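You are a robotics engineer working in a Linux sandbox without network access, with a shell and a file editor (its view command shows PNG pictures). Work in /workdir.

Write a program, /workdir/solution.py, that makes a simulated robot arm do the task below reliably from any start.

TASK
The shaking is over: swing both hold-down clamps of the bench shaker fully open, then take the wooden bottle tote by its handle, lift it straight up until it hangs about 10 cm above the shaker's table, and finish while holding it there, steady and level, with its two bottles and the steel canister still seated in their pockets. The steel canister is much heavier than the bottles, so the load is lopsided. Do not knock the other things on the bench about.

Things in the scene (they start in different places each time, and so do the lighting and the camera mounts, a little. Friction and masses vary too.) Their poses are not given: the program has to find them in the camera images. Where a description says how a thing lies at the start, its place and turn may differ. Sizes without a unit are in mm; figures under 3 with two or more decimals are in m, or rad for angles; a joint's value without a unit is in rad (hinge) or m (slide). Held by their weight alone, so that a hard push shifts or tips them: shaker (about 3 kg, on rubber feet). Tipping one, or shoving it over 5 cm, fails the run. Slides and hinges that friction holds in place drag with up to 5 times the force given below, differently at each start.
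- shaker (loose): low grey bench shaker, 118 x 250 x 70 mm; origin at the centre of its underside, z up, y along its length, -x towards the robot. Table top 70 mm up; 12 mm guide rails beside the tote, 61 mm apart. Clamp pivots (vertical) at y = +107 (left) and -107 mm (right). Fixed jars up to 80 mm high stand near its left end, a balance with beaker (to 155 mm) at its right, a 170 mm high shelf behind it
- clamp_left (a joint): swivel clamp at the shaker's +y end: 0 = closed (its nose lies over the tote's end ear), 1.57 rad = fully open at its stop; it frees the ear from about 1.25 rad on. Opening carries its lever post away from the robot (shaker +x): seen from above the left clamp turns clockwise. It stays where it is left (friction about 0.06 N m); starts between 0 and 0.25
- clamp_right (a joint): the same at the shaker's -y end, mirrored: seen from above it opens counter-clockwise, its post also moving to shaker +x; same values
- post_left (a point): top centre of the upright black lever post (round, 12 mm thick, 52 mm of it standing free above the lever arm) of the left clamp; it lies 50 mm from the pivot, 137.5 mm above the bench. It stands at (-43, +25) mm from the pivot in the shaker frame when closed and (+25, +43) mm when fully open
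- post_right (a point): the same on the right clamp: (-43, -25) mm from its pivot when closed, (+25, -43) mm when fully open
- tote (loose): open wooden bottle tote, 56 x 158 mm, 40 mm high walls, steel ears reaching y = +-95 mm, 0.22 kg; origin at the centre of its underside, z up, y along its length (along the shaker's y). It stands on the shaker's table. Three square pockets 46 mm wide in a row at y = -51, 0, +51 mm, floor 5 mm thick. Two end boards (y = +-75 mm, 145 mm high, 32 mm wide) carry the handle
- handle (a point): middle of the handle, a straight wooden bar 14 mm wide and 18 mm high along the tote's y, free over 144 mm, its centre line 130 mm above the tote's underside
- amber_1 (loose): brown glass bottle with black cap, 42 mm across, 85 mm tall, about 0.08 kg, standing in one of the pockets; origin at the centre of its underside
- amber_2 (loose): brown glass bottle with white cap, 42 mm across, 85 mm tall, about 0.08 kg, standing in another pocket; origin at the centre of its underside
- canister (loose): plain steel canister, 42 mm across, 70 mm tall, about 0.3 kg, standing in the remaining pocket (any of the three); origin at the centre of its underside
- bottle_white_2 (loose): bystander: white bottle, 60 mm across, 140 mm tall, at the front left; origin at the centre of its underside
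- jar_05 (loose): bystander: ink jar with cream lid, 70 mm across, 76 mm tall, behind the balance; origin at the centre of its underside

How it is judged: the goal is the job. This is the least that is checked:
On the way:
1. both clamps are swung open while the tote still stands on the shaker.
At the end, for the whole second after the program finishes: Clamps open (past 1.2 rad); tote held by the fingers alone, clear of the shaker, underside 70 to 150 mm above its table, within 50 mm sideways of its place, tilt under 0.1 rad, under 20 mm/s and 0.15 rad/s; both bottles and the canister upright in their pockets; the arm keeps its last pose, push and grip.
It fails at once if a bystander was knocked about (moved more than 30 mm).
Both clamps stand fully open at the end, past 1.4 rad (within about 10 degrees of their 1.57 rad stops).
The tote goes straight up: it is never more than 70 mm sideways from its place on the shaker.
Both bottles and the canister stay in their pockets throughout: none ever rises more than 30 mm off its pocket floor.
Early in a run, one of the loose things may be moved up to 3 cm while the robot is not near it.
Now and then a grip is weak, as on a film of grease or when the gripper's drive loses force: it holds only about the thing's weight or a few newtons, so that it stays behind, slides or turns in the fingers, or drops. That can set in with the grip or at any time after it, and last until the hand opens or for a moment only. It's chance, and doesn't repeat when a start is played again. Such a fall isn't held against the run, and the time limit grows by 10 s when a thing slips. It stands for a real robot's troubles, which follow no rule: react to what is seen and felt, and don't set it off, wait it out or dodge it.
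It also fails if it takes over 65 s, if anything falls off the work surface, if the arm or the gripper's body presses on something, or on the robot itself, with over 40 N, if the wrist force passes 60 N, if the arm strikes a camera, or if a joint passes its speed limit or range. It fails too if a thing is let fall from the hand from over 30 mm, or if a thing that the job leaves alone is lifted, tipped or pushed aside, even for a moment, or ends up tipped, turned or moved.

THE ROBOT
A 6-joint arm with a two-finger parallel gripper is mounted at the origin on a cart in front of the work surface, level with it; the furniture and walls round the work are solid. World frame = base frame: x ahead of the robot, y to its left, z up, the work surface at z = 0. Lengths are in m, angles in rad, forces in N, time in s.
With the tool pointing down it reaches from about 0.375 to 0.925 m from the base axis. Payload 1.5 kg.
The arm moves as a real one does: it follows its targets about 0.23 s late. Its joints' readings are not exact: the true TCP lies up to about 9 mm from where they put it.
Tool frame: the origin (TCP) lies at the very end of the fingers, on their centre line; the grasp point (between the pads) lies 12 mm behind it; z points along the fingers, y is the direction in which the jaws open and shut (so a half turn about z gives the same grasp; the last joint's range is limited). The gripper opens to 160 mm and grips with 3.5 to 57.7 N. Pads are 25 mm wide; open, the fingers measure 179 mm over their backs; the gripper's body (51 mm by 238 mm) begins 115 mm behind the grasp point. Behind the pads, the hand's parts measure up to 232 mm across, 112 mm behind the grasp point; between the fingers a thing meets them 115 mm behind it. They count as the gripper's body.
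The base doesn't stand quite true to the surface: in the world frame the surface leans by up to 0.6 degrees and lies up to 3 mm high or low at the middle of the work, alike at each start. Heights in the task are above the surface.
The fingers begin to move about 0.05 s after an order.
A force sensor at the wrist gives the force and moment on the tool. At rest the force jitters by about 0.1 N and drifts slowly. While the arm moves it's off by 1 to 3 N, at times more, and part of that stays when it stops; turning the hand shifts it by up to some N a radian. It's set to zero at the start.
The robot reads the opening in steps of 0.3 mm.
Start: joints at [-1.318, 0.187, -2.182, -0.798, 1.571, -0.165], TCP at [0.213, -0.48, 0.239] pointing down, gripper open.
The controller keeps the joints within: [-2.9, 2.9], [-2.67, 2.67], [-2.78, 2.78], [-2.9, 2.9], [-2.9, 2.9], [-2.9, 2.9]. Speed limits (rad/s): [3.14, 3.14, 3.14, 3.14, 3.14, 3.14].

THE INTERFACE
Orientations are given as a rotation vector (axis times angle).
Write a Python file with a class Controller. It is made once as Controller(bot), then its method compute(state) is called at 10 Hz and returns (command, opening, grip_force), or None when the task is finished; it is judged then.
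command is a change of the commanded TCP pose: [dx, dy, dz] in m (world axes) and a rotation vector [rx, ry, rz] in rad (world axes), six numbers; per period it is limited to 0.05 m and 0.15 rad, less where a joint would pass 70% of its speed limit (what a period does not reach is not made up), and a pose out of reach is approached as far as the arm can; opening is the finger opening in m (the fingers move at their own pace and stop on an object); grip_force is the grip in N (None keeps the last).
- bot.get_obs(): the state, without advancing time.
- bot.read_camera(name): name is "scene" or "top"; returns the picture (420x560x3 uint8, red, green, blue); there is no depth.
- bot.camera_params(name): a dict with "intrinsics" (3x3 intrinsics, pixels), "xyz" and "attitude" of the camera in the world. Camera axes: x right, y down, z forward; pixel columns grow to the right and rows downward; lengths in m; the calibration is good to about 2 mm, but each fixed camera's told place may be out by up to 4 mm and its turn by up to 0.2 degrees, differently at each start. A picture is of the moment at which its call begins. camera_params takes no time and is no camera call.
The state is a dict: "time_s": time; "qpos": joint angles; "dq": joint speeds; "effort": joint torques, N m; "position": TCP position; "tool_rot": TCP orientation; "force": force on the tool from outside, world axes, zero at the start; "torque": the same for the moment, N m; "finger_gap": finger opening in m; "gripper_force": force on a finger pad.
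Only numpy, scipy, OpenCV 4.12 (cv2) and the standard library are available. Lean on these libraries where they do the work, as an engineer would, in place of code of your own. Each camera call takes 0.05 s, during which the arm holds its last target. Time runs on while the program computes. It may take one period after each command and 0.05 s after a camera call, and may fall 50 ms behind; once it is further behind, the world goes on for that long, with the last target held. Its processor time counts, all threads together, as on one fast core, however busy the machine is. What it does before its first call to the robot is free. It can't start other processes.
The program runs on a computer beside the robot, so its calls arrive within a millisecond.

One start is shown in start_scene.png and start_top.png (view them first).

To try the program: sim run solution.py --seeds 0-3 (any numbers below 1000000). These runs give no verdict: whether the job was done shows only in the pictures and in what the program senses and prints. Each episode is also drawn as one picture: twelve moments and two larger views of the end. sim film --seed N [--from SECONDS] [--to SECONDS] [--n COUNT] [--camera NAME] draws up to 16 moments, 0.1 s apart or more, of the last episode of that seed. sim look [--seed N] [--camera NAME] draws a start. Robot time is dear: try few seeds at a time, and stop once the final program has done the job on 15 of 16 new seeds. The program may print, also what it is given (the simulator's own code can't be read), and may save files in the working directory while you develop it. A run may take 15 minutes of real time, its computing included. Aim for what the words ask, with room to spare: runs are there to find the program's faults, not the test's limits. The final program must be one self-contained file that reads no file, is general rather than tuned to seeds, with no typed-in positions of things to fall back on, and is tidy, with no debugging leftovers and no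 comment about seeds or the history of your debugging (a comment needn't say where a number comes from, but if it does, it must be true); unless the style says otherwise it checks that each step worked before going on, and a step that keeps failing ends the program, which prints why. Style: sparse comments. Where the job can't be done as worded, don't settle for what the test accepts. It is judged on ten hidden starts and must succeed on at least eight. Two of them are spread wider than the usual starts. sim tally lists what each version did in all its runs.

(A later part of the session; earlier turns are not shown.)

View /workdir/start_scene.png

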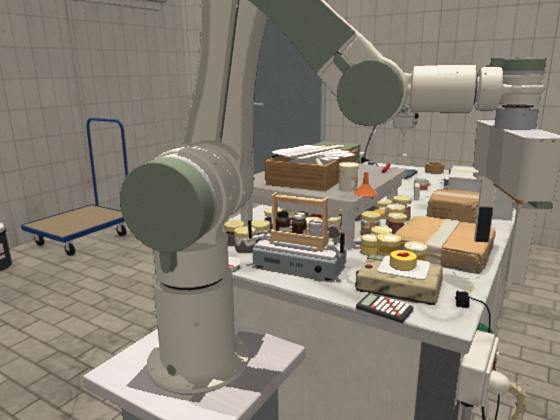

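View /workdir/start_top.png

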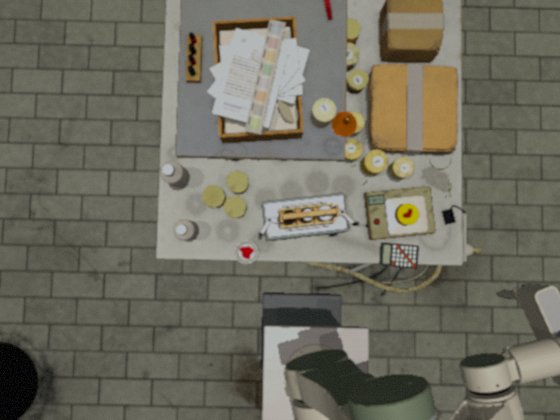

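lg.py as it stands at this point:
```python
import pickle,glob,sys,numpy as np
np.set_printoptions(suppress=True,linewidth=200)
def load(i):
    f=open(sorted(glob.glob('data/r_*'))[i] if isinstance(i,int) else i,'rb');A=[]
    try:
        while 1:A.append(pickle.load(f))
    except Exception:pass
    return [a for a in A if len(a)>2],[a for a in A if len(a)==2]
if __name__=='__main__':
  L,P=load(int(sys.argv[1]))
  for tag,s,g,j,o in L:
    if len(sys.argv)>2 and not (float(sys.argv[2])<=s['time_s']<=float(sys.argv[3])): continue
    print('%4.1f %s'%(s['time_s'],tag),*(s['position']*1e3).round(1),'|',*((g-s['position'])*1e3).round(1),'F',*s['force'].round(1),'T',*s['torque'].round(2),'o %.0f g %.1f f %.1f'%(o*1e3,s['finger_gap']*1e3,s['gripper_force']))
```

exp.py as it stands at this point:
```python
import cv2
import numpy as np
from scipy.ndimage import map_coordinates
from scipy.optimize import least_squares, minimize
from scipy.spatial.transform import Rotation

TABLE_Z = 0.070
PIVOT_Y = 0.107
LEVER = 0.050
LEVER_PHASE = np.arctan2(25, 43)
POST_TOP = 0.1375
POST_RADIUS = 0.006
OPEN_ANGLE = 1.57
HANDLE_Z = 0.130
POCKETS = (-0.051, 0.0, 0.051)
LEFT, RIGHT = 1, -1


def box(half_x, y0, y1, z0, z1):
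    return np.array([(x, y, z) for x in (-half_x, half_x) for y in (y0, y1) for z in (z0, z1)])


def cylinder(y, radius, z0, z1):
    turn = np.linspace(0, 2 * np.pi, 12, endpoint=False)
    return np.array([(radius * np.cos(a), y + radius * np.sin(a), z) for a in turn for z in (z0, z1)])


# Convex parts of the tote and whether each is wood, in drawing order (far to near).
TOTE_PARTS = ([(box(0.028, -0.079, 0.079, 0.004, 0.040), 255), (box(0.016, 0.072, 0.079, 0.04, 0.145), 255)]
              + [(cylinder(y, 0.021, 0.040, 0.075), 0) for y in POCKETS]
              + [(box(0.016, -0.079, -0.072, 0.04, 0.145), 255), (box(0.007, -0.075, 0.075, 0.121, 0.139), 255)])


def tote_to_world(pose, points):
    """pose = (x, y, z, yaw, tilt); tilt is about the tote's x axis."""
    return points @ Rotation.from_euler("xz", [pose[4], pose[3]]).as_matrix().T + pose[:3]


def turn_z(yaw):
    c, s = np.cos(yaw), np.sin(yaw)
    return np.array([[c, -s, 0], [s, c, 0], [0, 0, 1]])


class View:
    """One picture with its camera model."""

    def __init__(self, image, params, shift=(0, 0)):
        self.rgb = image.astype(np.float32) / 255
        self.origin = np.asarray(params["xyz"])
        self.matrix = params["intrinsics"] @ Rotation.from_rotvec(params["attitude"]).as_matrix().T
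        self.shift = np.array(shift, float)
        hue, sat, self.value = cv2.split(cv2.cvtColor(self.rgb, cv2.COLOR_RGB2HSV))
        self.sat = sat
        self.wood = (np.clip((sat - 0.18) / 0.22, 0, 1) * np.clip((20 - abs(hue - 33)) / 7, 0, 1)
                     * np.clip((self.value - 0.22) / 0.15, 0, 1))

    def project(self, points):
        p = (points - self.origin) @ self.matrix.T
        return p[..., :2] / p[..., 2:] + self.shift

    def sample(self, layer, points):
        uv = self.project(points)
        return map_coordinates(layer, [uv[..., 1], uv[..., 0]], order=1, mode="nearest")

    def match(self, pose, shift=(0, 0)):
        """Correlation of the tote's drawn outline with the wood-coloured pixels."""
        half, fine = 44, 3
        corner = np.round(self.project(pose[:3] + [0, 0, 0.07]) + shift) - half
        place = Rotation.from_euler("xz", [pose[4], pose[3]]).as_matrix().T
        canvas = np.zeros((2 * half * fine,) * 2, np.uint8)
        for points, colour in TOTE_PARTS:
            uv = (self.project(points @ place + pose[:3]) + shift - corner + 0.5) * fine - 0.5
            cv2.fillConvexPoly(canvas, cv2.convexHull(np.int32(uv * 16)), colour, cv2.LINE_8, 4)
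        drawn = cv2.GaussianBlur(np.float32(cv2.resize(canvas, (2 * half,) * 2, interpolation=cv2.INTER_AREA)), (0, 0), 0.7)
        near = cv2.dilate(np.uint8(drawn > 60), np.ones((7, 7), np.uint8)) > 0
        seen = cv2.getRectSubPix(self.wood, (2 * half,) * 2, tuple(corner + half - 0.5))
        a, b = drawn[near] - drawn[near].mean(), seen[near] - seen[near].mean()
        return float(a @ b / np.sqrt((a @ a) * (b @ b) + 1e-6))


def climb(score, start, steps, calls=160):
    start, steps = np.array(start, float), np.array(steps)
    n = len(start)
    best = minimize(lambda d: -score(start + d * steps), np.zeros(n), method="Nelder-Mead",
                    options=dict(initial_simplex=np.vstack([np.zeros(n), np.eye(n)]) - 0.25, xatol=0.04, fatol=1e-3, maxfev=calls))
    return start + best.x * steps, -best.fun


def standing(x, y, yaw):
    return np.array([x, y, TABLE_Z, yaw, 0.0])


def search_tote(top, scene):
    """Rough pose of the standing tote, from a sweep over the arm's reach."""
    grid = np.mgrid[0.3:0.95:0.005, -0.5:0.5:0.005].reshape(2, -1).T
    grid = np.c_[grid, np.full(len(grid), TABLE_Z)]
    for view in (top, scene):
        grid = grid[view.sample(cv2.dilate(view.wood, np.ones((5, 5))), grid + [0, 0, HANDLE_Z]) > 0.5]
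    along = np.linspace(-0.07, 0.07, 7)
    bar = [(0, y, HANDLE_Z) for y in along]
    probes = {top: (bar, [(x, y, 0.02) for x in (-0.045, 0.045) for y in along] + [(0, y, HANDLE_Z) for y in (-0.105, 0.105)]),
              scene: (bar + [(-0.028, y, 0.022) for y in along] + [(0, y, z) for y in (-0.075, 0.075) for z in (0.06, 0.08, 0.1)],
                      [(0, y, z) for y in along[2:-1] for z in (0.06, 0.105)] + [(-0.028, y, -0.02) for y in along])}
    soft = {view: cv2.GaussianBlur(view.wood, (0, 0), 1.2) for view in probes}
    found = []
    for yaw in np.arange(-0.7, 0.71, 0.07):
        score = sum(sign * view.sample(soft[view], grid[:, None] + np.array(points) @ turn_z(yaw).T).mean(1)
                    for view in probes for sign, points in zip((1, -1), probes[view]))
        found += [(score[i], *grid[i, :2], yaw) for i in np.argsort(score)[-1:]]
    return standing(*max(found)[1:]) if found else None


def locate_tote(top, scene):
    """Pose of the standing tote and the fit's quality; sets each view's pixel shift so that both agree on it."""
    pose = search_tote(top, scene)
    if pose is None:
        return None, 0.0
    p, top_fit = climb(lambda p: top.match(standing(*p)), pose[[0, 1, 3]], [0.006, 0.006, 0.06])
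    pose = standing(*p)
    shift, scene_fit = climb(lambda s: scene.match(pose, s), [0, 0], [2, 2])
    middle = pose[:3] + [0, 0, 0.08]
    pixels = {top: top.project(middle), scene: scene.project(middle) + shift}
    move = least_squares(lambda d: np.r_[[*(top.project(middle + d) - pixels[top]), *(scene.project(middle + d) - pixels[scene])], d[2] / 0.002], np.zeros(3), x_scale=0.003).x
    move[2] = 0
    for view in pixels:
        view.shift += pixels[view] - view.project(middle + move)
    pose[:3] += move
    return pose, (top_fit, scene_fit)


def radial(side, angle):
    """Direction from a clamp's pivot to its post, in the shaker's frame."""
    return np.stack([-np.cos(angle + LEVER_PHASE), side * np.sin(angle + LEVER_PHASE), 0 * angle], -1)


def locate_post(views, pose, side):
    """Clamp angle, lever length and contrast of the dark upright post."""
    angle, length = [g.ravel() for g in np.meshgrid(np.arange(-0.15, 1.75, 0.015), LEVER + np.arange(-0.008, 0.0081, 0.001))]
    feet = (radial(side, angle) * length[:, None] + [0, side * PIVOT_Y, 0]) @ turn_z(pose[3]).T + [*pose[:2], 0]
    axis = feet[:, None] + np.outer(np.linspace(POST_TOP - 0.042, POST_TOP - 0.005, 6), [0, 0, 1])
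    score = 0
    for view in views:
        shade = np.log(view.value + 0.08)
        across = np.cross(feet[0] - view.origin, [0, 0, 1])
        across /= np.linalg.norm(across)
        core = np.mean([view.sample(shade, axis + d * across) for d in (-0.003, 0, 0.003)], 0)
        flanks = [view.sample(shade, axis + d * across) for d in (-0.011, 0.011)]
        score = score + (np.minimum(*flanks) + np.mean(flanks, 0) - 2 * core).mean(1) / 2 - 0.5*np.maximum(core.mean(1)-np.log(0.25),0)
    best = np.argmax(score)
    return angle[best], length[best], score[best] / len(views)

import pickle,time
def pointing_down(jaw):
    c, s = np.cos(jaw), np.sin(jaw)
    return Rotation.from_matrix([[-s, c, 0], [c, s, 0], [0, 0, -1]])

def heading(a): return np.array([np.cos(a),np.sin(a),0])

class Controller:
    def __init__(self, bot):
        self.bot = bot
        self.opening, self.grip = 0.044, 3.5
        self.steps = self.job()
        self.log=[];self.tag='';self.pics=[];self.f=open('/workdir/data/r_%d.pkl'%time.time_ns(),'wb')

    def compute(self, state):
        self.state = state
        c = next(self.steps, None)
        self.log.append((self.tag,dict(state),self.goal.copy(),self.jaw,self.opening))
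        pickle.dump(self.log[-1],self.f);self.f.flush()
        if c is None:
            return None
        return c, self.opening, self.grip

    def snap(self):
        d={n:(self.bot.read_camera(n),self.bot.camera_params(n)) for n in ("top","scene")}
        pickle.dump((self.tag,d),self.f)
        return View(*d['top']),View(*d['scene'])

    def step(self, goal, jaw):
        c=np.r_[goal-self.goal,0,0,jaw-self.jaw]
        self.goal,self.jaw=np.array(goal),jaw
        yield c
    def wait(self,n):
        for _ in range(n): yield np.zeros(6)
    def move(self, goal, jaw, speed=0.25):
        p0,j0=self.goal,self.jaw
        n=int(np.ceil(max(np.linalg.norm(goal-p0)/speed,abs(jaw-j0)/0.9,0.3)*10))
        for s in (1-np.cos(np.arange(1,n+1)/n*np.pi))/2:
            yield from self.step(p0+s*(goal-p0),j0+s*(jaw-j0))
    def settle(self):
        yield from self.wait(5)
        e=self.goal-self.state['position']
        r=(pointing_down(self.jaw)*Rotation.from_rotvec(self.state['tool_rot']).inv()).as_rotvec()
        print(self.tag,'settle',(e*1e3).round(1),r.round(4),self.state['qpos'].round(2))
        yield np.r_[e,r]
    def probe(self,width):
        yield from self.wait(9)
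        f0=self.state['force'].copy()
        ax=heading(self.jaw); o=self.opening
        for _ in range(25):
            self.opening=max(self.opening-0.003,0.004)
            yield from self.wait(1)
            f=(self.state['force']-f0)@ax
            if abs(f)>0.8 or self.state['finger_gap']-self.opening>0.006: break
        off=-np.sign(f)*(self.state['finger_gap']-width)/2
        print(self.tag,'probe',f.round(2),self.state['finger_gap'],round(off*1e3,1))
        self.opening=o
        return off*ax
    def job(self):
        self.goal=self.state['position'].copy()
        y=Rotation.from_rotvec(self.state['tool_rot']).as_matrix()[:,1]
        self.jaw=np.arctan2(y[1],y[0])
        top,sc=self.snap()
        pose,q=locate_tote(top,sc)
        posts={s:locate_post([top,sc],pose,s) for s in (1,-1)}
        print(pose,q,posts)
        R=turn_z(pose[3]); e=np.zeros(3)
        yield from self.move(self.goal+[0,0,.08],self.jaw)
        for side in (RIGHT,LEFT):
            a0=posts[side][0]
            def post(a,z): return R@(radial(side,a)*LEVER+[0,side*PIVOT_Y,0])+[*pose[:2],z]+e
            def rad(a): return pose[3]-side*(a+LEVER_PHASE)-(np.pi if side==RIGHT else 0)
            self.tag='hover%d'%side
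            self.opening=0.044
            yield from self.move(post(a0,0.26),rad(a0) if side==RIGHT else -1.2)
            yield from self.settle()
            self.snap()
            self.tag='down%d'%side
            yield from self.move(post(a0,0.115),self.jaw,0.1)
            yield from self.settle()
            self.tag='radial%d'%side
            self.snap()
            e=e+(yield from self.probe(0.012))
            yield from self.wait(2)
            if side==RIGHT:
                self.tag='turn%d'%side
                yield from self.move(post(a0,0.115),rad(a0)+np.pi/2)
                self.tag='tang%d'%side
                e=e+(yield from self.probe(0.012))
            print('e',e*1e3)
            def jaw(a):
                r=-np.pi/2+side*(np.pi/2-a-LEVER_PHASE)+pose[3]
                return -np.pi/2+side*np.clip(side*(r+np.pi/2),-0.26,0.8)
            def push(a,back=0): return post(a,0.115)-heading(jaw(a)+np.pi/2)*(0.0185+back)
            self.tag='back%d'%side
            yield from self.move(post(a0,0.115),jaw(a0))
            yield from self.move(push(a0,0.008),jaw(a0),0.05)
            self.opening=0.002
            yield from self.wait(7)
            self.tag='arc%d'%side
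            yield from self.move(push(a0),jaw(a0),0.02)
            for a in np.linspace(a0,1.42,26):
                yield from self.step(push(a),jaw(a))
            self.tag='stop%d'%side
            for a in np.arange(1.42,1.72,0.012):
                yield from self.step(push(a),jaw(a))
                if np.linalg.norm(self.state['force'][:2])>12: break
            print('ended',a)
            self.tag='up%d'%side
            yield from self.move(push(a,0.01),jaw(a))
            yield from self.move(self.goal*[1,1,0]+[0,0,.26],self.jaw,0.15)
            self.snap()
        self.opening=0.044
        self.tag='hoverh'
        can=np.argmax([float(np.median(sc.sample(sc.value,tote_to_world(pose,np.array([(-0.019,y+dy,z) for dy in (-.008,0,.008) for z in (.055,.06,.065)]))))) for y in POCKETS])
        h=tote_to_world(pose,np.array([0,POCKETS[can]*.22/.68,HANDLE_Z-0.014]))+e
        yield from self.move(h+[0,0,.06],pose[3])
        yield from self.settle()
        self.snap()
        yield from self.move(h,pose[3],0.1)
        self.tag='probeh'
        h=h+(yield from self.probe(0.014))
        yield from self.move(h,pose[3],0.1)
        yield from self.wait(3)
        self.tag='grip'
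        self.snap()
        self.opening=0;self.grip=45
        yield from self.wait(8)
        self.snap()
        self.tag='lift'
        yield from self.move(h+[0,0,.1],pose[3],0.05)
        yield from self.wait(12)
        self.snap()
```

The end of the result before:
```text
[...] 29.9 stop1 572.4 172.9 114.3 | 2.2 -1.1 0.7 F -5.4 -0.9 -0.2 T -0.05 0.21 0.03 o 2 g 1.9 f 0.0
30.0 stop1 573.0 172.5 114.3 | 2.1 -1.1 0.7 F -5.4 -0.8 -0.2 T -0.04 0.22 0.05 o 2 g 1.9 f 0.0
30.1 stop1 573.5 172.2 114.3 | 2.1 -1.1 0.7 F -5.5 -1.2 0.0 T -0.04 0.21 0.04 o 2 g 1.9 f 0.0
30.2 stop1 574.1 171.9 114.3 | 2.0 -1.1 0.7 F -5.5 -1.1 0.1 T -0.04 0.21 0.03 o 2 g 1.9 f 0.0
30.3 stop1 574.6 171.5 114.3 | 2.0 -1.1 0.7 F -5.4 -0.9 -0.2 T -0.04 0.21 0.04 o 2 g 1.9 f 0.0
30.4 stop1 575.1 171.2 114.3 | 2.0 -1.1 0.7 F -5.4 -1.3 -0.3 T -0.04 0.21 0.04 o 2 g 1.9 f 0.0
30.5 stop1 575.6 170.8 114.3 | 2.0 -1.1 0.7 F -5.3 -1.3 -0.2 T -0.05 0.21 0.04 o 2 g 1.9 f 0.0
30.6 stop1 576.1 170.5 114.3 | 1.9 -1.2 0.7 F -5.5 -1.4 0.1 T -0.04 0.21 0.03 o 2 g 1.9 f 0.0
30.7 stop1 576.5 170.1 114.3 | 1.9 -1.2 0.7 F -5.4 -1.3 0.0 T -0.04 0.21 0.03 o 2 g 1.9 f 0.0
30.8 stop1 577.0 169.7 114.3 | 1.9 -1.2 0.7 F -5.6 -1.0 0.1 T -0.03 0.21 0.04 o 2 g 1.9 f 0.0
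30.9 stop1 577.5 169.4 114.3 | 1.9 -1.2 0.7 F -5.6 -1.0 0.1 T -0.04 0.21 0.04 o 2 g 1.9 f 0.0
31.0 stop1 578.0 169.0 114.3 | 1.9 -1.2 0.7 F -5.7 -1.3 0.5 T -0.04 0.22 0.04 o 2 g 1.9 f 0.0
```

```bash
cd /workdir; python3 lg.py -1 34.5 38 | tail -14; cat > sn.py <<'E'
import sys,cv2,numpy as np
from lg import load
L,P=load(int(sys.argv[1]))
ims=[]
for tag,d in P:
    a=d['scene'][0][130:300,200:400,::-1];b=d['top'][0][130:300,200:400,::-1]
    im=cv2.resize(np.vstack([a,b]),None,fx=2,fy=2,interpolation=cv2.INTER_CUBIC);cv2.putText(im,tag,(5,20),0,.7,(0,0,255),2);ims.append(im)
while len(ims)%5: ims.append(ims[0]*0)
cv2.imwrite('z.png',np.vstack([np.hstack(ims[i:i+5]) for i in range(0,len(ims),5)]))
E
python3 sn.py -1
```

View /workdir/z.png

```text
35.4 hoverh 546.9 11.1 246.3 | -1.0 -7.7 -0.3 F -5.7 -11.0 1.3 T -0.39 0.23 0.12 o 44 g 43.9 f 0.0
35.5 hoverh 546.2 7.4 245.9 | -0.4 -4.0 0.1 F -6.4 -11.6 0.1 T -0.4 0.22 0.11 o 44 g 43.9 f 0.0
35.5 hoverh 545.9 5.4 245.8 | -0.0 -2.0 0.2 F -5.5 -11.4 0.3 T -0.38 0.21 0.11 o 44 g 43.9 f 0.0
35.6 hoverh 545.7 4.5 245.6 | 0.1 -1.1 0.4 F -5.6 -10.8 -0.1 T -0.37 0.2 0.11 o 44 g 43.9 f 0.0
35.8 hoverh 545.6 4.0 245.5 | 0.3 -0.6 0.5 F -5.7 -10.7 -0.1 T -0.37 0.21 0.12 o 44 g 43.9 f 0.0
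35.9 hoverh 545.5 3.8 245.4 | 0.3 -0.4 0.6 F -5.8 -10.7 -0.0 T -0.37 0.22 0.11 o 44 g 43.9 f 0.0
36.0 hoverh 545.5 3.6 245.4 | 0.3 -0.2 -3.4 F -5.7 -10.7 0.1 T -0.37 0.21 0.11 o 44 g 43.9 f 0.0
36.2 hoverh 545.6 3.0 245.6 | 0.3 0.4 -14.6 F -5.7 -10.8 0.1 T -0.38 0.2 0.12 o 44 g 43.9 f 0.0
36.3 hoverh 546.3 2.9 245.6 | -0.5 0.5 -29.6 F -5.9 -11.1 0.8 T -0.37 0.23 0.1 o 44 g 43.9 f 0.0
36.4 hoverh 547.4 2.8 241.6 | -1.5 0.6 -40.6 F -5.8 -11.0 0.9 T -0.38 0.21 0.1 o 44 g 43.9 f 0.0
36.5 hoverh 546.6 2.9 230.9 | -0.8 0.5 -40.9 F -3.9 -11.8 0.2 T -0.37 0.22 0.12 o 44 g 43.9 f 0.0
36.6 hoverh 546.3 3.0 217.7 | -0.4 0.5 -31.7 F -5.3 -11.0 -0.2 T -0.37 0.21 0.12 o 44 g 43.9 f 0.0
36.7 probeh 548.1 2.6 206.7 | -2.3 0.9 -20.7 F -11.6 -9.8 27.7 T -0.1 2.22 0.11 o 44 g 47.4 f 13.1
36.8 probeh 558.1 1.0 207.7 | -12.3 2.4 -21.7 F -14.3 -10.2 53.1 T 0.18 3.93 0.09 o 44 g 67.7 f 26.6
```

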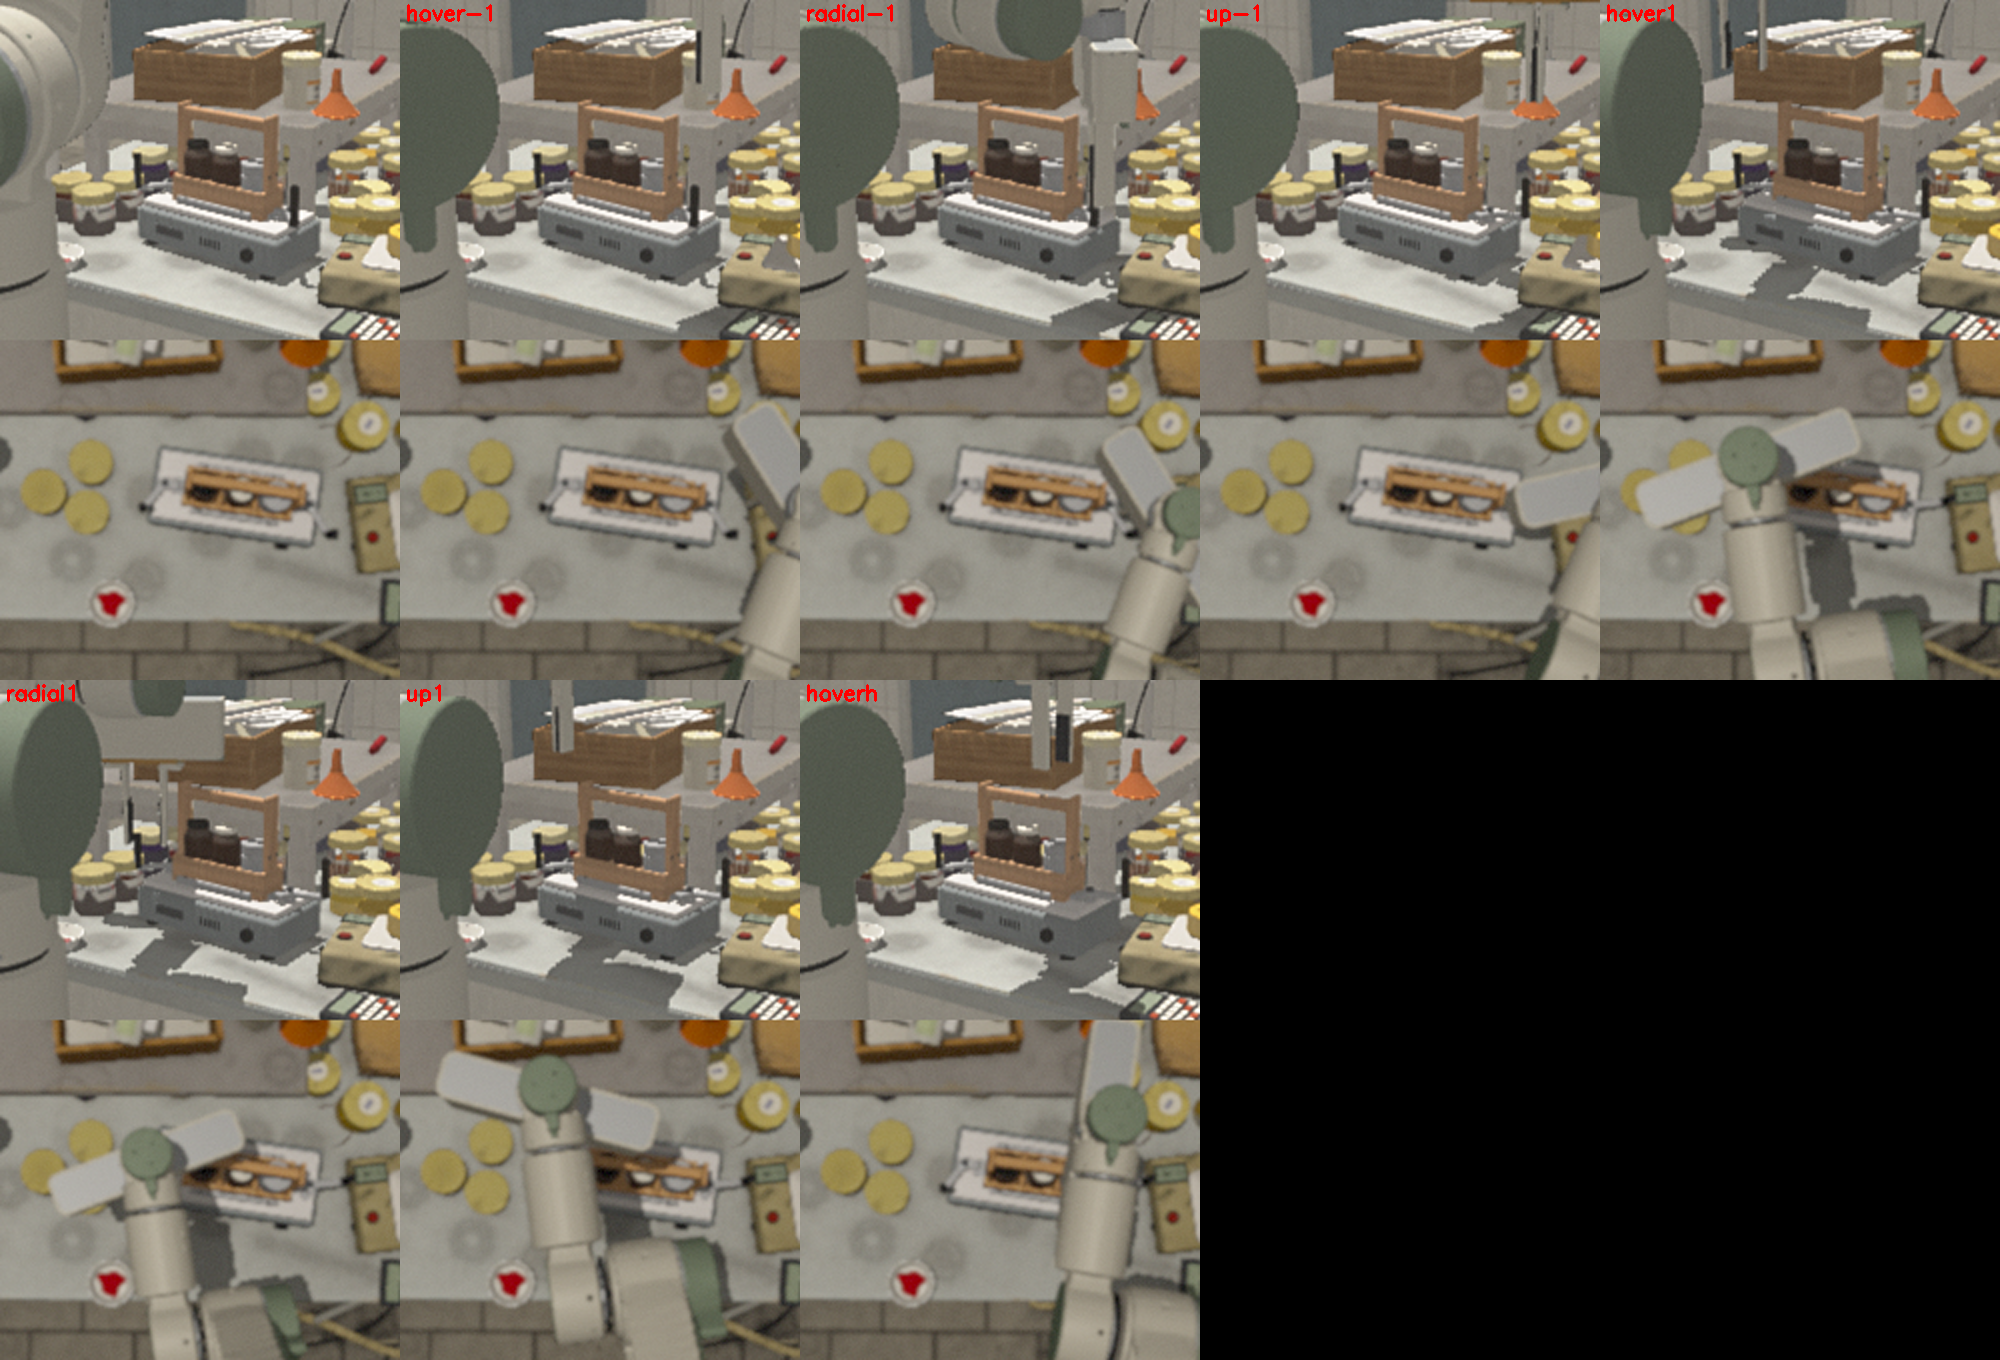

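```bash
cd /workdir; cat > solution.py <<'E'
"""Open the shaker's two clamps, then lift the bottle tote by its handle and hold it.

The tote and the clamp posts are found by fitting their shapes in both cameras. What error is left
between cameras and arm is measured by touch. The posts are pushed with the side of the shut fingers.
"""
import cv2
import numpy as np
from scipy.ndimage import map_coordinates
from scipy.optimize import least_squares, minimize
from scipy.spatial.transform import Rotation

LEFT, RIGHT = 1, -1
NAMES = {LEFT: "left", RIGHT: "right"}
UP = np.array([0.0, 0.0, 1.0])

TABLE_Z = 0.070
PIVOT_Y = 0.107
LEVER = 0.050
LEVER_PHASE = np.arctan2(25, 43)
OPEN_ANGLE = 1.57
POST_TOP = 0.1375
POST_WIDTH = 0.012
HANDLE_Z = 0.130
HANDLE_WIDTH = 0.014
POCKETS = (-0.051, 0.0, 0.051)
TOTE_MASS, BOTTLE_MASS, CANISTER_MASS = 0.22, 0.08, 0.30
LOAD_MASS = TOTE_MASS + 2 * BOTTLE_MASS + CANISTER_MASS

PERIOD = 0.1
PAD_WIDTH = 0.025
SENSOR_ARM = 0.25       # wrist sensor to fingertips
TRAVEL_Z = 0.255
PUSH_Z = 0.115          # fingertips low on the post, gripper body above the tote
GRIP_DEPTH = 0.016      # fingertips below the handle's centre line
WIDE_GAP = 0.050
LIGHT_GRIP, FIRM_GRIP = 3.5, 45.0
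LIFT = 0.100
MAX_FAILURES = 4


class StepFailed(Exception):
    pass


def box(half_x, y0, y1, z0, z1):
    return np.array([(x, y, z) for x in (-half_x, half_x) for y in (y0, y1) for z in (z0, z1)])


def cylinder(y, radius, z0, z1):
    turn = np.linspace(0, 2 * np.pi, 12, endpoint=False)
    return np.array([(radius * np.cos(a), y + radius * np.sin(a), z) for a in turn for z in (z0, z1)])


# Convex parts of the loaded tote in drawing order, each with its share of wood colour.
TOTE_PARTS = ([(box(0.028, -0.079, 0.079, 0.004, 0.040), 255), (box(0.016, 0.072, 0.079, 0.040, 0.145), 255)]
              + [(cylinder(y, 0.021, 0.040, 0.075), 0) for y in POCKETS]
              + [(box(0.016, -0.079, -0.072, 0.040, 0.145), 255), (box(0.007, -0.075, 0.075, 0.121, 0.139), 255)])


def standing(x, y, yaw):
    """A pose is (x, y, z, roll, pitch, yaw); this is the tote's when it stands on the shaker."""
    return np.array([x, y, TABLE_Z, 0.0, 0.0, yaw])


def attitude(pose):
    return Rotation.from_euler("xyz", pose[3:]).as_matrix()


def place(pose, points):
    return np.asarray(points) @ attitude(pose).T + pose[:3]


def heading(angle):
    return np.array([np.cos(angle), np.sin(angle), 0.0])


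def post_position(pose, side, angle, lever=LEVER):
    """Where a clamp's post stands, at height zero, given the pose of the seated tote."""
    x = -lever * np.cos(angle + LEVER_PHASE)
    y = side * (PIVOT_Y + lever * np.sin(angle + LEVER_PHASE))
    return place(pose, np.stack([x, y, np.full_like(x, -TABLE_Z)], -1))


class View:
    """One picture with its camera model; shift is a correction of that model in pixels."""

    def __init__(self, image, params, shift=(0, 0)):
        self.origin = np.asarray(params["xyz"])
        self.matrix = params["intrinsics"] @ Rotation.from_rotvec(params["attitude"]).as_matrix().T
        self.shift = np.array(shift, float)
        hue, saturation, self.value = cv2.split(cv2.cvtColor(np.float32(image) / 255, cv2.COLOR_RGB2HSV))
        # Wood that faces up is lit so brightly that it looks yellow from above.
        yellowest = 64 if self.matrix[2, 2] < -0.8 else 53
        self.wood = (np.clip((saturation - 0.18) / 0.22, 0, 1) * np.clip((self.value - 0.22) / 0.15, 0, 1)
                     * np.clip(np.minimum(hue - 13, yellowest - hue) / 7, 0, 1))

    def project(self, points):
        p = (points - self.origin) @ self.matrix.T
        return p[..., :2] / p[..., 2:] + self.shift

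    def sample(self, layer, points):
        uv = self.project(points)
        return map_coordinates(layer, [uv[..., 1], uv[..., 0]], order=1, mode="nearest")

    def match(self, pose, shift=(0, 0)):
        """Correlation of the drawn tote with the wood-coloured pixels."""
        half, fine = 44, 3
        size = (2 * half, 2 * half)
        corner = np.round(self.project(pose[:3] + 0.07 * UP) + shift) - half
        turn = attitude(pose).T
        canvas = np.zeros((2 * half * fine,) * 2, np.uint8)
        for points, colour in TOTE_PARTS:
            uv = (self.project(points @ turn + pose[:3]) + shift - corner + 0.5) * fine - 0.5
            cv2.fillConvexPoly(canvas, cv2.convexHull(np.int32(uv * 16)), colour, cv2.LINE_8, 4)
        drawn = cv2.GaussianBlur(np.float32(cv2.resize(canvas, size, interpolation=cv2.INTER_AREA)), (0, 0), 0.7)
        near = cv2.dilate(np.uint8(drawn > 60), np.ones((7, 7), np.uint8)) > 0
        seen = cv2.getRectSubPix(self.wood, size, tuple(corner + half - 0.5))
        a, b = drawn[near] - drawn[near].mean(), seen[near] - seen[near].mean()
        return float(a @ b / np.sqrt((a @ a) * (b @ b) + 1e-6))


def climb(score, start, steps):
    """Local maximum of score and its value."""
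    start, steps, n = np.array(start, float), np.array(steps), len(start)
    simplex = np.vstack([np.zeros(n), np.eye(n)]) - 0.25
    best = minimize(lambda d: -score(start + d * steps), np.zeros(n), method="Nelder-Mead",
                    options=dict(initial_simplex=simplex, xatol=0.04, fatol=1e-3, maxfev=50 * n))
    return start + best.x * steps, -best.fun


def search_tote(top, scene):
    """Rough (x, y, yaw) of the standing tote, from a sweep over the space in front of the arm."""
    grid = np.mgrid[0.3:0.95:0.005, -0.5:0.5:0.005].reshape(2, -1).T
    grid = np.c_[grid, np.full(len(grid), TABLE_Z)]
    for view in (top, scene):
        grid = grid[view.sample(cv2.dilate(view.wood, np.ones((5, 5))), grid + HANDLE_Z * UP) > 0.5]
    if not len(grid):
        raise StepFailed("no wooden tote is in sight")
    along = np.linspace(-0.07, 0.07, 7)
    bar = [(0, y, HANDLE_Z) for y in along]
    boards = [(0, y, z) for y in (-0.075, 0.075) for z in (0.06, 0.08, 0.1)]
    around = [(x, y, 0.02) for x in (-0.045, 0.045) for y in along] + [(0, y, HANDLE_Z) for y in (-0.105, 0.105)]
    inside = [(0, y, z) for y in along[2:-1] for z in (0.06, 0.105)]
    wall, below = ([(-0.028, y, z) for y in along] for z in (0.022, -0.02))
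    probes = [(top, 1, bar), (top, -1, around), (scene, 1, bar + boards + wall), (scene, -1, inside + below)]
    soft = {view: cv2.GaussianBlur(view.wood, (0, 0), 1.2) for view in (top, scene)}
    found = []
    for yaw in np.arange(-0.63, 0.64, 0.07):
        turn = attitude(standing(0, 0, yaw)).T
        score = sum(sign * view.sample(soft[view], grid[:, None] + points @ turn).mean(1)
                    for view, sign, points in probes)
        found.append((score.max(), *grid[score.argmax(), :2], yaw))
    return max(found)[1:]


def locate_tote(top, scene):
    """Pose of the standing tote. Adjusts both views' shifts so that they agree on it."""
    best, top_fit = climb(lambda p: top.match(standing(*p)), search_tote(top, scene), [0.006, 0.006, 0.06])
    pose = standing(*best)
    shift, scene_fit = climb(lambda s: scene.match(pose, s), [0, 0], [2, 2])
    if min(top_fit, scene_fit) < 0.4:
        raise StepFailed("the tote cannot be made out in both cameras")
    middle = pose[:3] + 0.08 * UP
    pixels = {top: top.project(middle), scene: scene.project(middle) + shift}

    def misfit(d):
        return np.r_[np.concatenate([v.project(middle + d) - uv for v, uv in pixels.items()]), d[2] / 0.002]

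    move = least_squares(misfit, np.zeros(3), x_scale=0.003).x * [1, 1, 0]
    for view, uv in pixels.items():
        view.shift += uv - view.project(middle + move)
    pose[:3] += move
    return pose


def clamp_angle(views, pose, side):
    """Angle at which the clamp's post shows best as a dark upright bar."""
    angle, lever = np.mgrid[-0.15:1.75:0.015, LEVER - 0.006:LEVER + 0.0061:0.001].reshape(2, -1)
    feet = post_position(pose, side, angle, lever)
    axis = feet[:, None] + np.outer(np.linspace(POST_TOP - 0.042, POST_TOP - 0.005, 6), UP)
    score = 0
    for view in views:
        shade = np.log(view.value + 0.08)
        across = np.cross(feet[0] - view.origin, UP)
        across /= np.linalg.norm(across)
        core = np.mean([view.sample(shade, axis + d * across) for d in (-0.003, 0, 0.003)], 0)
        flanks = [view.sample(shade, axis + d * across) for d in (-0.011, 0.011)]
        contrast = (np.minimum(*flanks) + np.mean(flanks, 0)) / 2 - core
        score = score + contrast.mean(1) - 0.5 * np.maximum(core.mean(1) - np.log(0.25), 0)
    return float(np.clip(angle[score.argmax()], 0, OPEN_ANGLE))


def balance_point(scene, pose):
    """The load's centre of mass along the handle; the canister is the brightest of the three things."""
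    patch = np.array([(-0.019, y, z) for y in (-0.008, 0, 0.008) for z in (0.055, 0.06, 0.065)])
    pocket = max(POCKETS, key=lambda y: np.median(scene.sample(scene.value, place(pose, patch + [0, y, 0]))))
    return pocket * (CANISTER_MASS - BOTTLE_MASS) / LOAD_MASS


class Controller:
    """The job is written as generators that yield one pose change per control period."""

    def __init__(self, bot):
        self.bot = bot
        self.state = None
        self.goal = self.jaw = None             # commanded TCP position and direction of the jaws
        self.opening, self.grip = WIDE_GAP, LIGHT_GRIP
        self.shifts = {"top": (0, 0), "scene": (0, 0)}
        self.tote = self.balance = None
        self.angles = {}
        self.at_stop = set()
        self.offset = np.zeros(3)               # from the cameras' positions to the arm's
        self.calibrated = False
        self.steps = self.job()

    def compute(self, state):
        self.state = state
        command = next(self.steps, None)
        return None if command is None else (command, self.opening, self.grip)

    def job(self):
        try:
            yield from self.wait(0.3)
            self.goal = self.state["position"].copy()
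            jaws = Rotation.from_rotvec(self.state["tool_rot"]).as_matrix()[:, 1]
            self.jaw = np.arctan2(jaws[1], jaws[0])
            yield from self.persist(self.open_clamps, "opening the clamps")
            yield from self.persist(self.lift_tote, "lifting the tote")
            print("Done: both clamps are open and the tote hangs level above the shaker.")
        except StepFailed as reason:
            print(f"Stopped: {reason}")

    def persist(self, step, name):
        for attempt in range(MAX_FAILURES):
            try:
                return (yield from step(again=attempt > 0))
            except StepFailed as reason:
                print(f"{self.state['time_s']:.1f} s, {name}: {reason}")
                yield from self.withdraw()
        raise StepFailed(f"{name} failed {MAX_FAILURES} times")

    # Motion and touch

    def wait(self, seconds):
        for _ in range(round(seconds / PERIOD)):
            yield np.zeros(6)

    def step(self, goal, jaw):
        command = np.r_[goal - self.goal, 0, 0, jaw - self.jaw]
        self.goal, self.jaw = np.array(goal), jaw
        yield command

    def move(self, goal, jaw=None, speed=0.25, until=None):
        """Smooth straight move. With until, halts and returns True as soon as that holds."""
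        start, start_jaw = self.goal, self.jaw
        jaw = start_jaw if jaw is None else jaw
        seconds = max(np.linalg.norm(goal - start) / speed, abs(jaw - start_jaw) / 0.9, 0.2)
        count = int(np.ceil(seconds / PERIOD))
        shares = (1 - np.cos(np.arange(1, count + 1) / count * np.pi)) / 2
        for share in [*shares, 1, 1, 1] if until else shares:
            yield from self.step(start + share * (goal - start), start_jaw + share * (jaw - start_jaw))
            if until and until():
                yield from self.halt()
                return True
        return False

    def halt(self):
        """Take back the lead that the command has over the arm."""
        lead = self.goal - self.state["position"]
        yield from self.step(self.goal - lead * min(1, 0.045 / (np.linalg.norm(lead) + 1e-9)), self.jaw)

    def settle(self):
        """Come to rest and remove any drift between the commanded and the reported pose."""
        yield from self.wait(0.6)
        wanted = Rotation.from_matrix(np.c_[heading(self.jaw + np.pi / 2), heading(self.jaw), -UP])
        turn = wanted * Rotation.from_rotvec(self.state["tool_rot"]).inv()
        yield np.r_[self.goal - self.state["position"], turn.as_rotvec()]

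    def level_with(self, z):
        return np.r_[self.goal[:2], z]

    def withdraw(self):
        if self.goal[2] < TRAVEL_Z:
            yield from self.move(self.level_with(TRAVEL_Z), speed=0.15)

    def side_force(self):
        """Horizontal force on the fingertips, from the wrist moment, which is steadier than the force."""
        return np.cross(UP, self.state["torque"]) / SENSOR_ARM

    def descend(self, z, clear_z):
        """Go down to z, slowly and feeling for obstacles below clear_z."""
        side, weight = self.side_force(), self.state["force"][2]

        def blocked():
            return self.state["force"][2] - weight > 6 or np.linalg.norm(self.side_force() - side) > 3

        for height, speed in ((clear_z, 0.15), (z, 0.045)):
            goal = self.level_with(height)
            if (yield from self.move(goal, speed=speed, until=blocked if height == z else None)):
                raise StepFailed("the fingers met something on the way down")

    def feel(self, width):
        """Shut the fingers slowly until one touches, and centre on the thing. False if nothing is there."""
        yield from self.wait(0.3)
        axis, rest, gap = heading(self.jaw), self.side_force(), self.opening
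        while self.opening > width - 0.008:
            self.opening -= 0.003
            yield from self.wait(PERIOD)
            push = (self.side_force() - rest) @ axis
            if abs(push) > 0.4 or self.state["gripper_force"] > 1.5:
                error = axis * np.sign(push) * max(self.state["finger_gap"] - width, 0) / 2
                self.offset += error
                self.opening = max(gap - 0.012, self.state["finger_gap"] + 0.006)
                yield from self.move(self.goal + error, speed=0.04)
                return True
        self.opening = gap
        yield from self.wait(0.3)
        return False

    # Looking

    def view(self, name):
        return View(self.bot.read_camera(name), self.bot.camera_params(name), self.shifts[name])

    def find_tote(self):
        top, scene = self.view("top"), self.view("scene")
        self.tote = locate_tote(top, scene)
        self.shifts = {"top": top.shift, "scene": scene.shift}
        return top, scene

    def stand_aside(self):
        """Wait off the shaker's right end, where the arm hides nothing from either camera."""
        self.opening, self.grip = WIDE_GAP, LIGHT_GRIP
        yield from self.move(place(self.tote, [-0.045, -0.19, TRAVEL_Z - TABLE_Z]), -np.pi)
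        yield from self.settle()

    def survey(self):
        if self.tote is None:
            self.find_tote()
        yield from self.stand_aside()
        top, scene = self.find_tote()
        self.angles = {side: clamp_angle((top, scene), self.tote, side) for side in NAMES}
        self.balance = balance_point(scene, self.tote)

    def check_unmoved(self):
        scene = self.view("scene")
        shift, _ = climb(lambda s: scene.match(self.tote, s), [0, 0], [2, 2])
        if np.linalg.norm(shift) > 1.5:
            raise StepFailed("the shaker has moved")

    # Clamps

    def still_closed(self):
        return [side for side in (RIGHT, LEFT) if side not in self.at_stop or self.angles[side] < 1.38]

    def open_clamps(self, again):
        yield from self.survey()
        if self.still_closed():
            for side in self.still_closed():
                yield from self.find_post(side)
                yield from self.swing(side)
                yield from self.withdraw()
            yield from self.survey()
        for side in self.still_closed():
            raise StepFailed(f"the {NAMES[side]} clamp is seen at {self.angles[side]:.2f} rad")

    def post(self, side, angle):
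        return post_position(self.tote, side, angle) + self.offset + PUSH_Z * UP

    def push_jaw(self, side, angle):
        """Jaws along the lever, as far as that keeps the long gripper body away from the shelf."""
        lean = min(np.pi / 2 - LEVER_PHASE - angle, 0.8) + side * self.tote[5]
        return -np.pi / 2 + side * max(lean, -0.26)

    def find_post(self, side):
        """Straddle the post and centre on it by touch, the first time in two directions."""
        angle = self.angles[side]
        along = self.push_jaw(side, angle)
        jaws = [along] if self.calibrated else [along - np.pi / 2, along]
        self.opening = WIDE_GAP
        yield from self.move(np.r_[self.post(side, angle)[:2], TRAVEL_Z], jaws[0])
        yield from self.wait(0.2)
        self.check_unmoved()
        yield from self.descend(PUSH_Z, POST_TOP + 0.02)
        touched = []
        for jaw in jaws:
            self.opening = WIDE_GAP
            yield from self.move(self.goal, jaw)
            yield from self.wait(0.2)
            touched.append((yield from self.feel(POST_WIDTH)))
        if not all(touched):
            raise StepFailed(f"the {NAMES[side]} post is not between the fingers")
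        self.calibrated = True

    def swing(self, side):
        """Push the post round its arc until the stop is felt."""
        def pusher(angle, back=0.0):
            jaw = self.push_jaw(side, angle)
            return self.post(side, angle) - heading(jaw + np.pi / 2) * ((PAD_WIDTH + POST_WIDTH) / 2 + back), jaw

        def reached():
            angles = np.arange(0, 2, 0.01)
            return min(angles, key=lambda a: np.linalg.norm(pusher(a)[0][:2] - self.state["position"][:2]))

        angle = self.angles[side]
        yield from self.move(*pusher(angle, 0.007), speed=0.05)
        yield from self.wait(0.2)
        self.opening = 0.002
        yield from self.wait(0.4)
        if self.state["finger_gap"] > 0.008:
            self.opening = WIDE_GAP
            yield from self.wait(0.3)
            raise StepFailed(f"the fingers caught the {NAMES[side]} post")
        rest, pushes, stopped = self.side_force(), [], False
        yield from self.move(*pusher(angle), speed=0.025)
        while angle < OPEN_ANGLE + 0.25 and not stopped:
            angle += np.clip((OPEN_ANGLE - 0.08 - angle) / 3, 0.013, 0.055)
            yield from self.step(*pusher(angle))
            force = self.side_force() - rest
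            tangent = (self.post(side, angle + 0.01) - self.post(side, angle)) / (0.01 * LEVER)
            pushes.append(-force @ tangent)
            drag = np.median(pushes[-14:])
            stopped = np.linalg.norm(force) > 12 or (angle > OPEN_ANGLE - 0.15 and pushes[-1] > drag + 2.0)
        end = reached()
        yield from self.step(*pusher(end, 0.003))
        yield from self.move(*pusher(end, 0.008))
        yield from self.wait(0.2)
        if not stopped or end < OPEN_ANGLE - 0.13:
            raise StepFailed(f"the {NAMES[side]} clamp's stop was not felt (pushed to {end:.2f} rad)")
        self.at_stop.add(side)

    # Tote

    def lift_tote(self, again):
        if again:
            yield from self.stand_aside()
            self.find_tote()
        yield from self.grasp_handle()
        seat, unloaded = self.goal, self.state["force"][2]
        try:
            yield from self.hoist(seat, unloaded)
        except StepFailed:
            yield from self.move(seat, speed=0.06, until=lambda: self.state["force"][2] > unloaded + 4)
            yield from self.release()
            raise

    def release(self):
        self.opening, self.grip = WIDE_GAP, LIGHT_GRIP
        yield from self.wait(0.5)

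    def holding(self):
        return abs(self.state["finger_gap"] - HANDLE_WIDTH) < 0.004 and self.state["gripper_force"] > FIRM_GRIP / 2

    def grasp_handle(self):
        """Grip the handle above the load's centre of mass."""
        target = place(self.tote, [0, self.balance, HANDLE_Z]) + self.offset
        yield from self.move(np.r_[target[:2], TRAVEL_Z], self.tote[5] - np.pi)
        yield from self.wait(0.2)
        yield from self.descend(target[2] - GRIP_DEPTH, target[2] + 0.03)
        if not (yield from self.feel(HANDLE_WIDTH)):
            raise StepFailed("the handle is not between the fingers")
        yield from self.wait(0.4)
        self.opening = 0.0
        yield from self.wait(0.3)
        self.grip = FIRM_GRIP
        yield from self.wait(0.4)
        if not self.holding():
            yield from self.release()
            raise StepFailed("the grip on the handle is not firm")

    def hoist(self, seat, unloaded):
        def trouble():
            return not self.holding() or unloaded - self.state["force"][2] > 18

        self.view("scene")
        if (yield from self.move(seat + LIFT * UP, speed=0.04, until=trouble)):
            raise StepFailed("the tote is caught" if self.holding() else "the grip gave way")
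        yield from self.wait(0.5)
        self.view("scene")
        yield from self.wait(0.3)
        self.view("scene")
E
cat > dbg.py <<'E'


import pickle as _p, time as _t, sys as _s
_Base=Controller
class Controller(_Base):
    def __init__(s,bot):
        super().__init__(bot); s.name='/workdir/data/r_%d.pkl'%_t.time_ns(); s.f=open(s.name,'wb'); print(s.name)
    def tag(s):
        g=s.steps;n=[]
        while g is not None and getattr(g,'gi_frame',None): n.append(g.gi_code.co_name); g=g.gi_yieldfrom
        return '/'.join(x for x in n[3:] if x not in('step',))
    def compute(s,st):
        r=super().compute(st)
        if s.goal is not None: _p.dump((s.tag(),dict(st),s.goal.copy(),s.jaw,s.opening),s.f); s.f.flush()
        return r
    def view(s,name):
        im,pa=s.bot.read_camera(name),s.bot.camera_params(name)
        _p.dump((s.state['time_s'],dict(name=name,im=im,pa=pa,shift=s.shifts[name],tote=s.tote,pos=s.state['position'],bal=s.balance)),s.f)
        return View(im,pa,s.shifts[name])
    def survey(s):
        yield from super().survey()
        print('%.1f survey'%s.state['time_s'],s.tote[[0,1,5]].round(4),{k:round(v,2) for k,v in s.angles.items()},round(s.balance,3))
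    def feel(s,w):
        o=s.offset.copy()
        r=yield from super().feel(w)
        print('%.1f feel'%s.state['time_s'],r,((s.offset-o)*1e3).round(1)[:2])
        return r
E
cat > go.sh <<'E'
cat solution.py dbg.py > exp.py; sim run exp.py --seeds $1
E
sh go.sh 0; python3 lg.py -1 | grep -E "swing|hoist|grasp" | cut -c1-150
```

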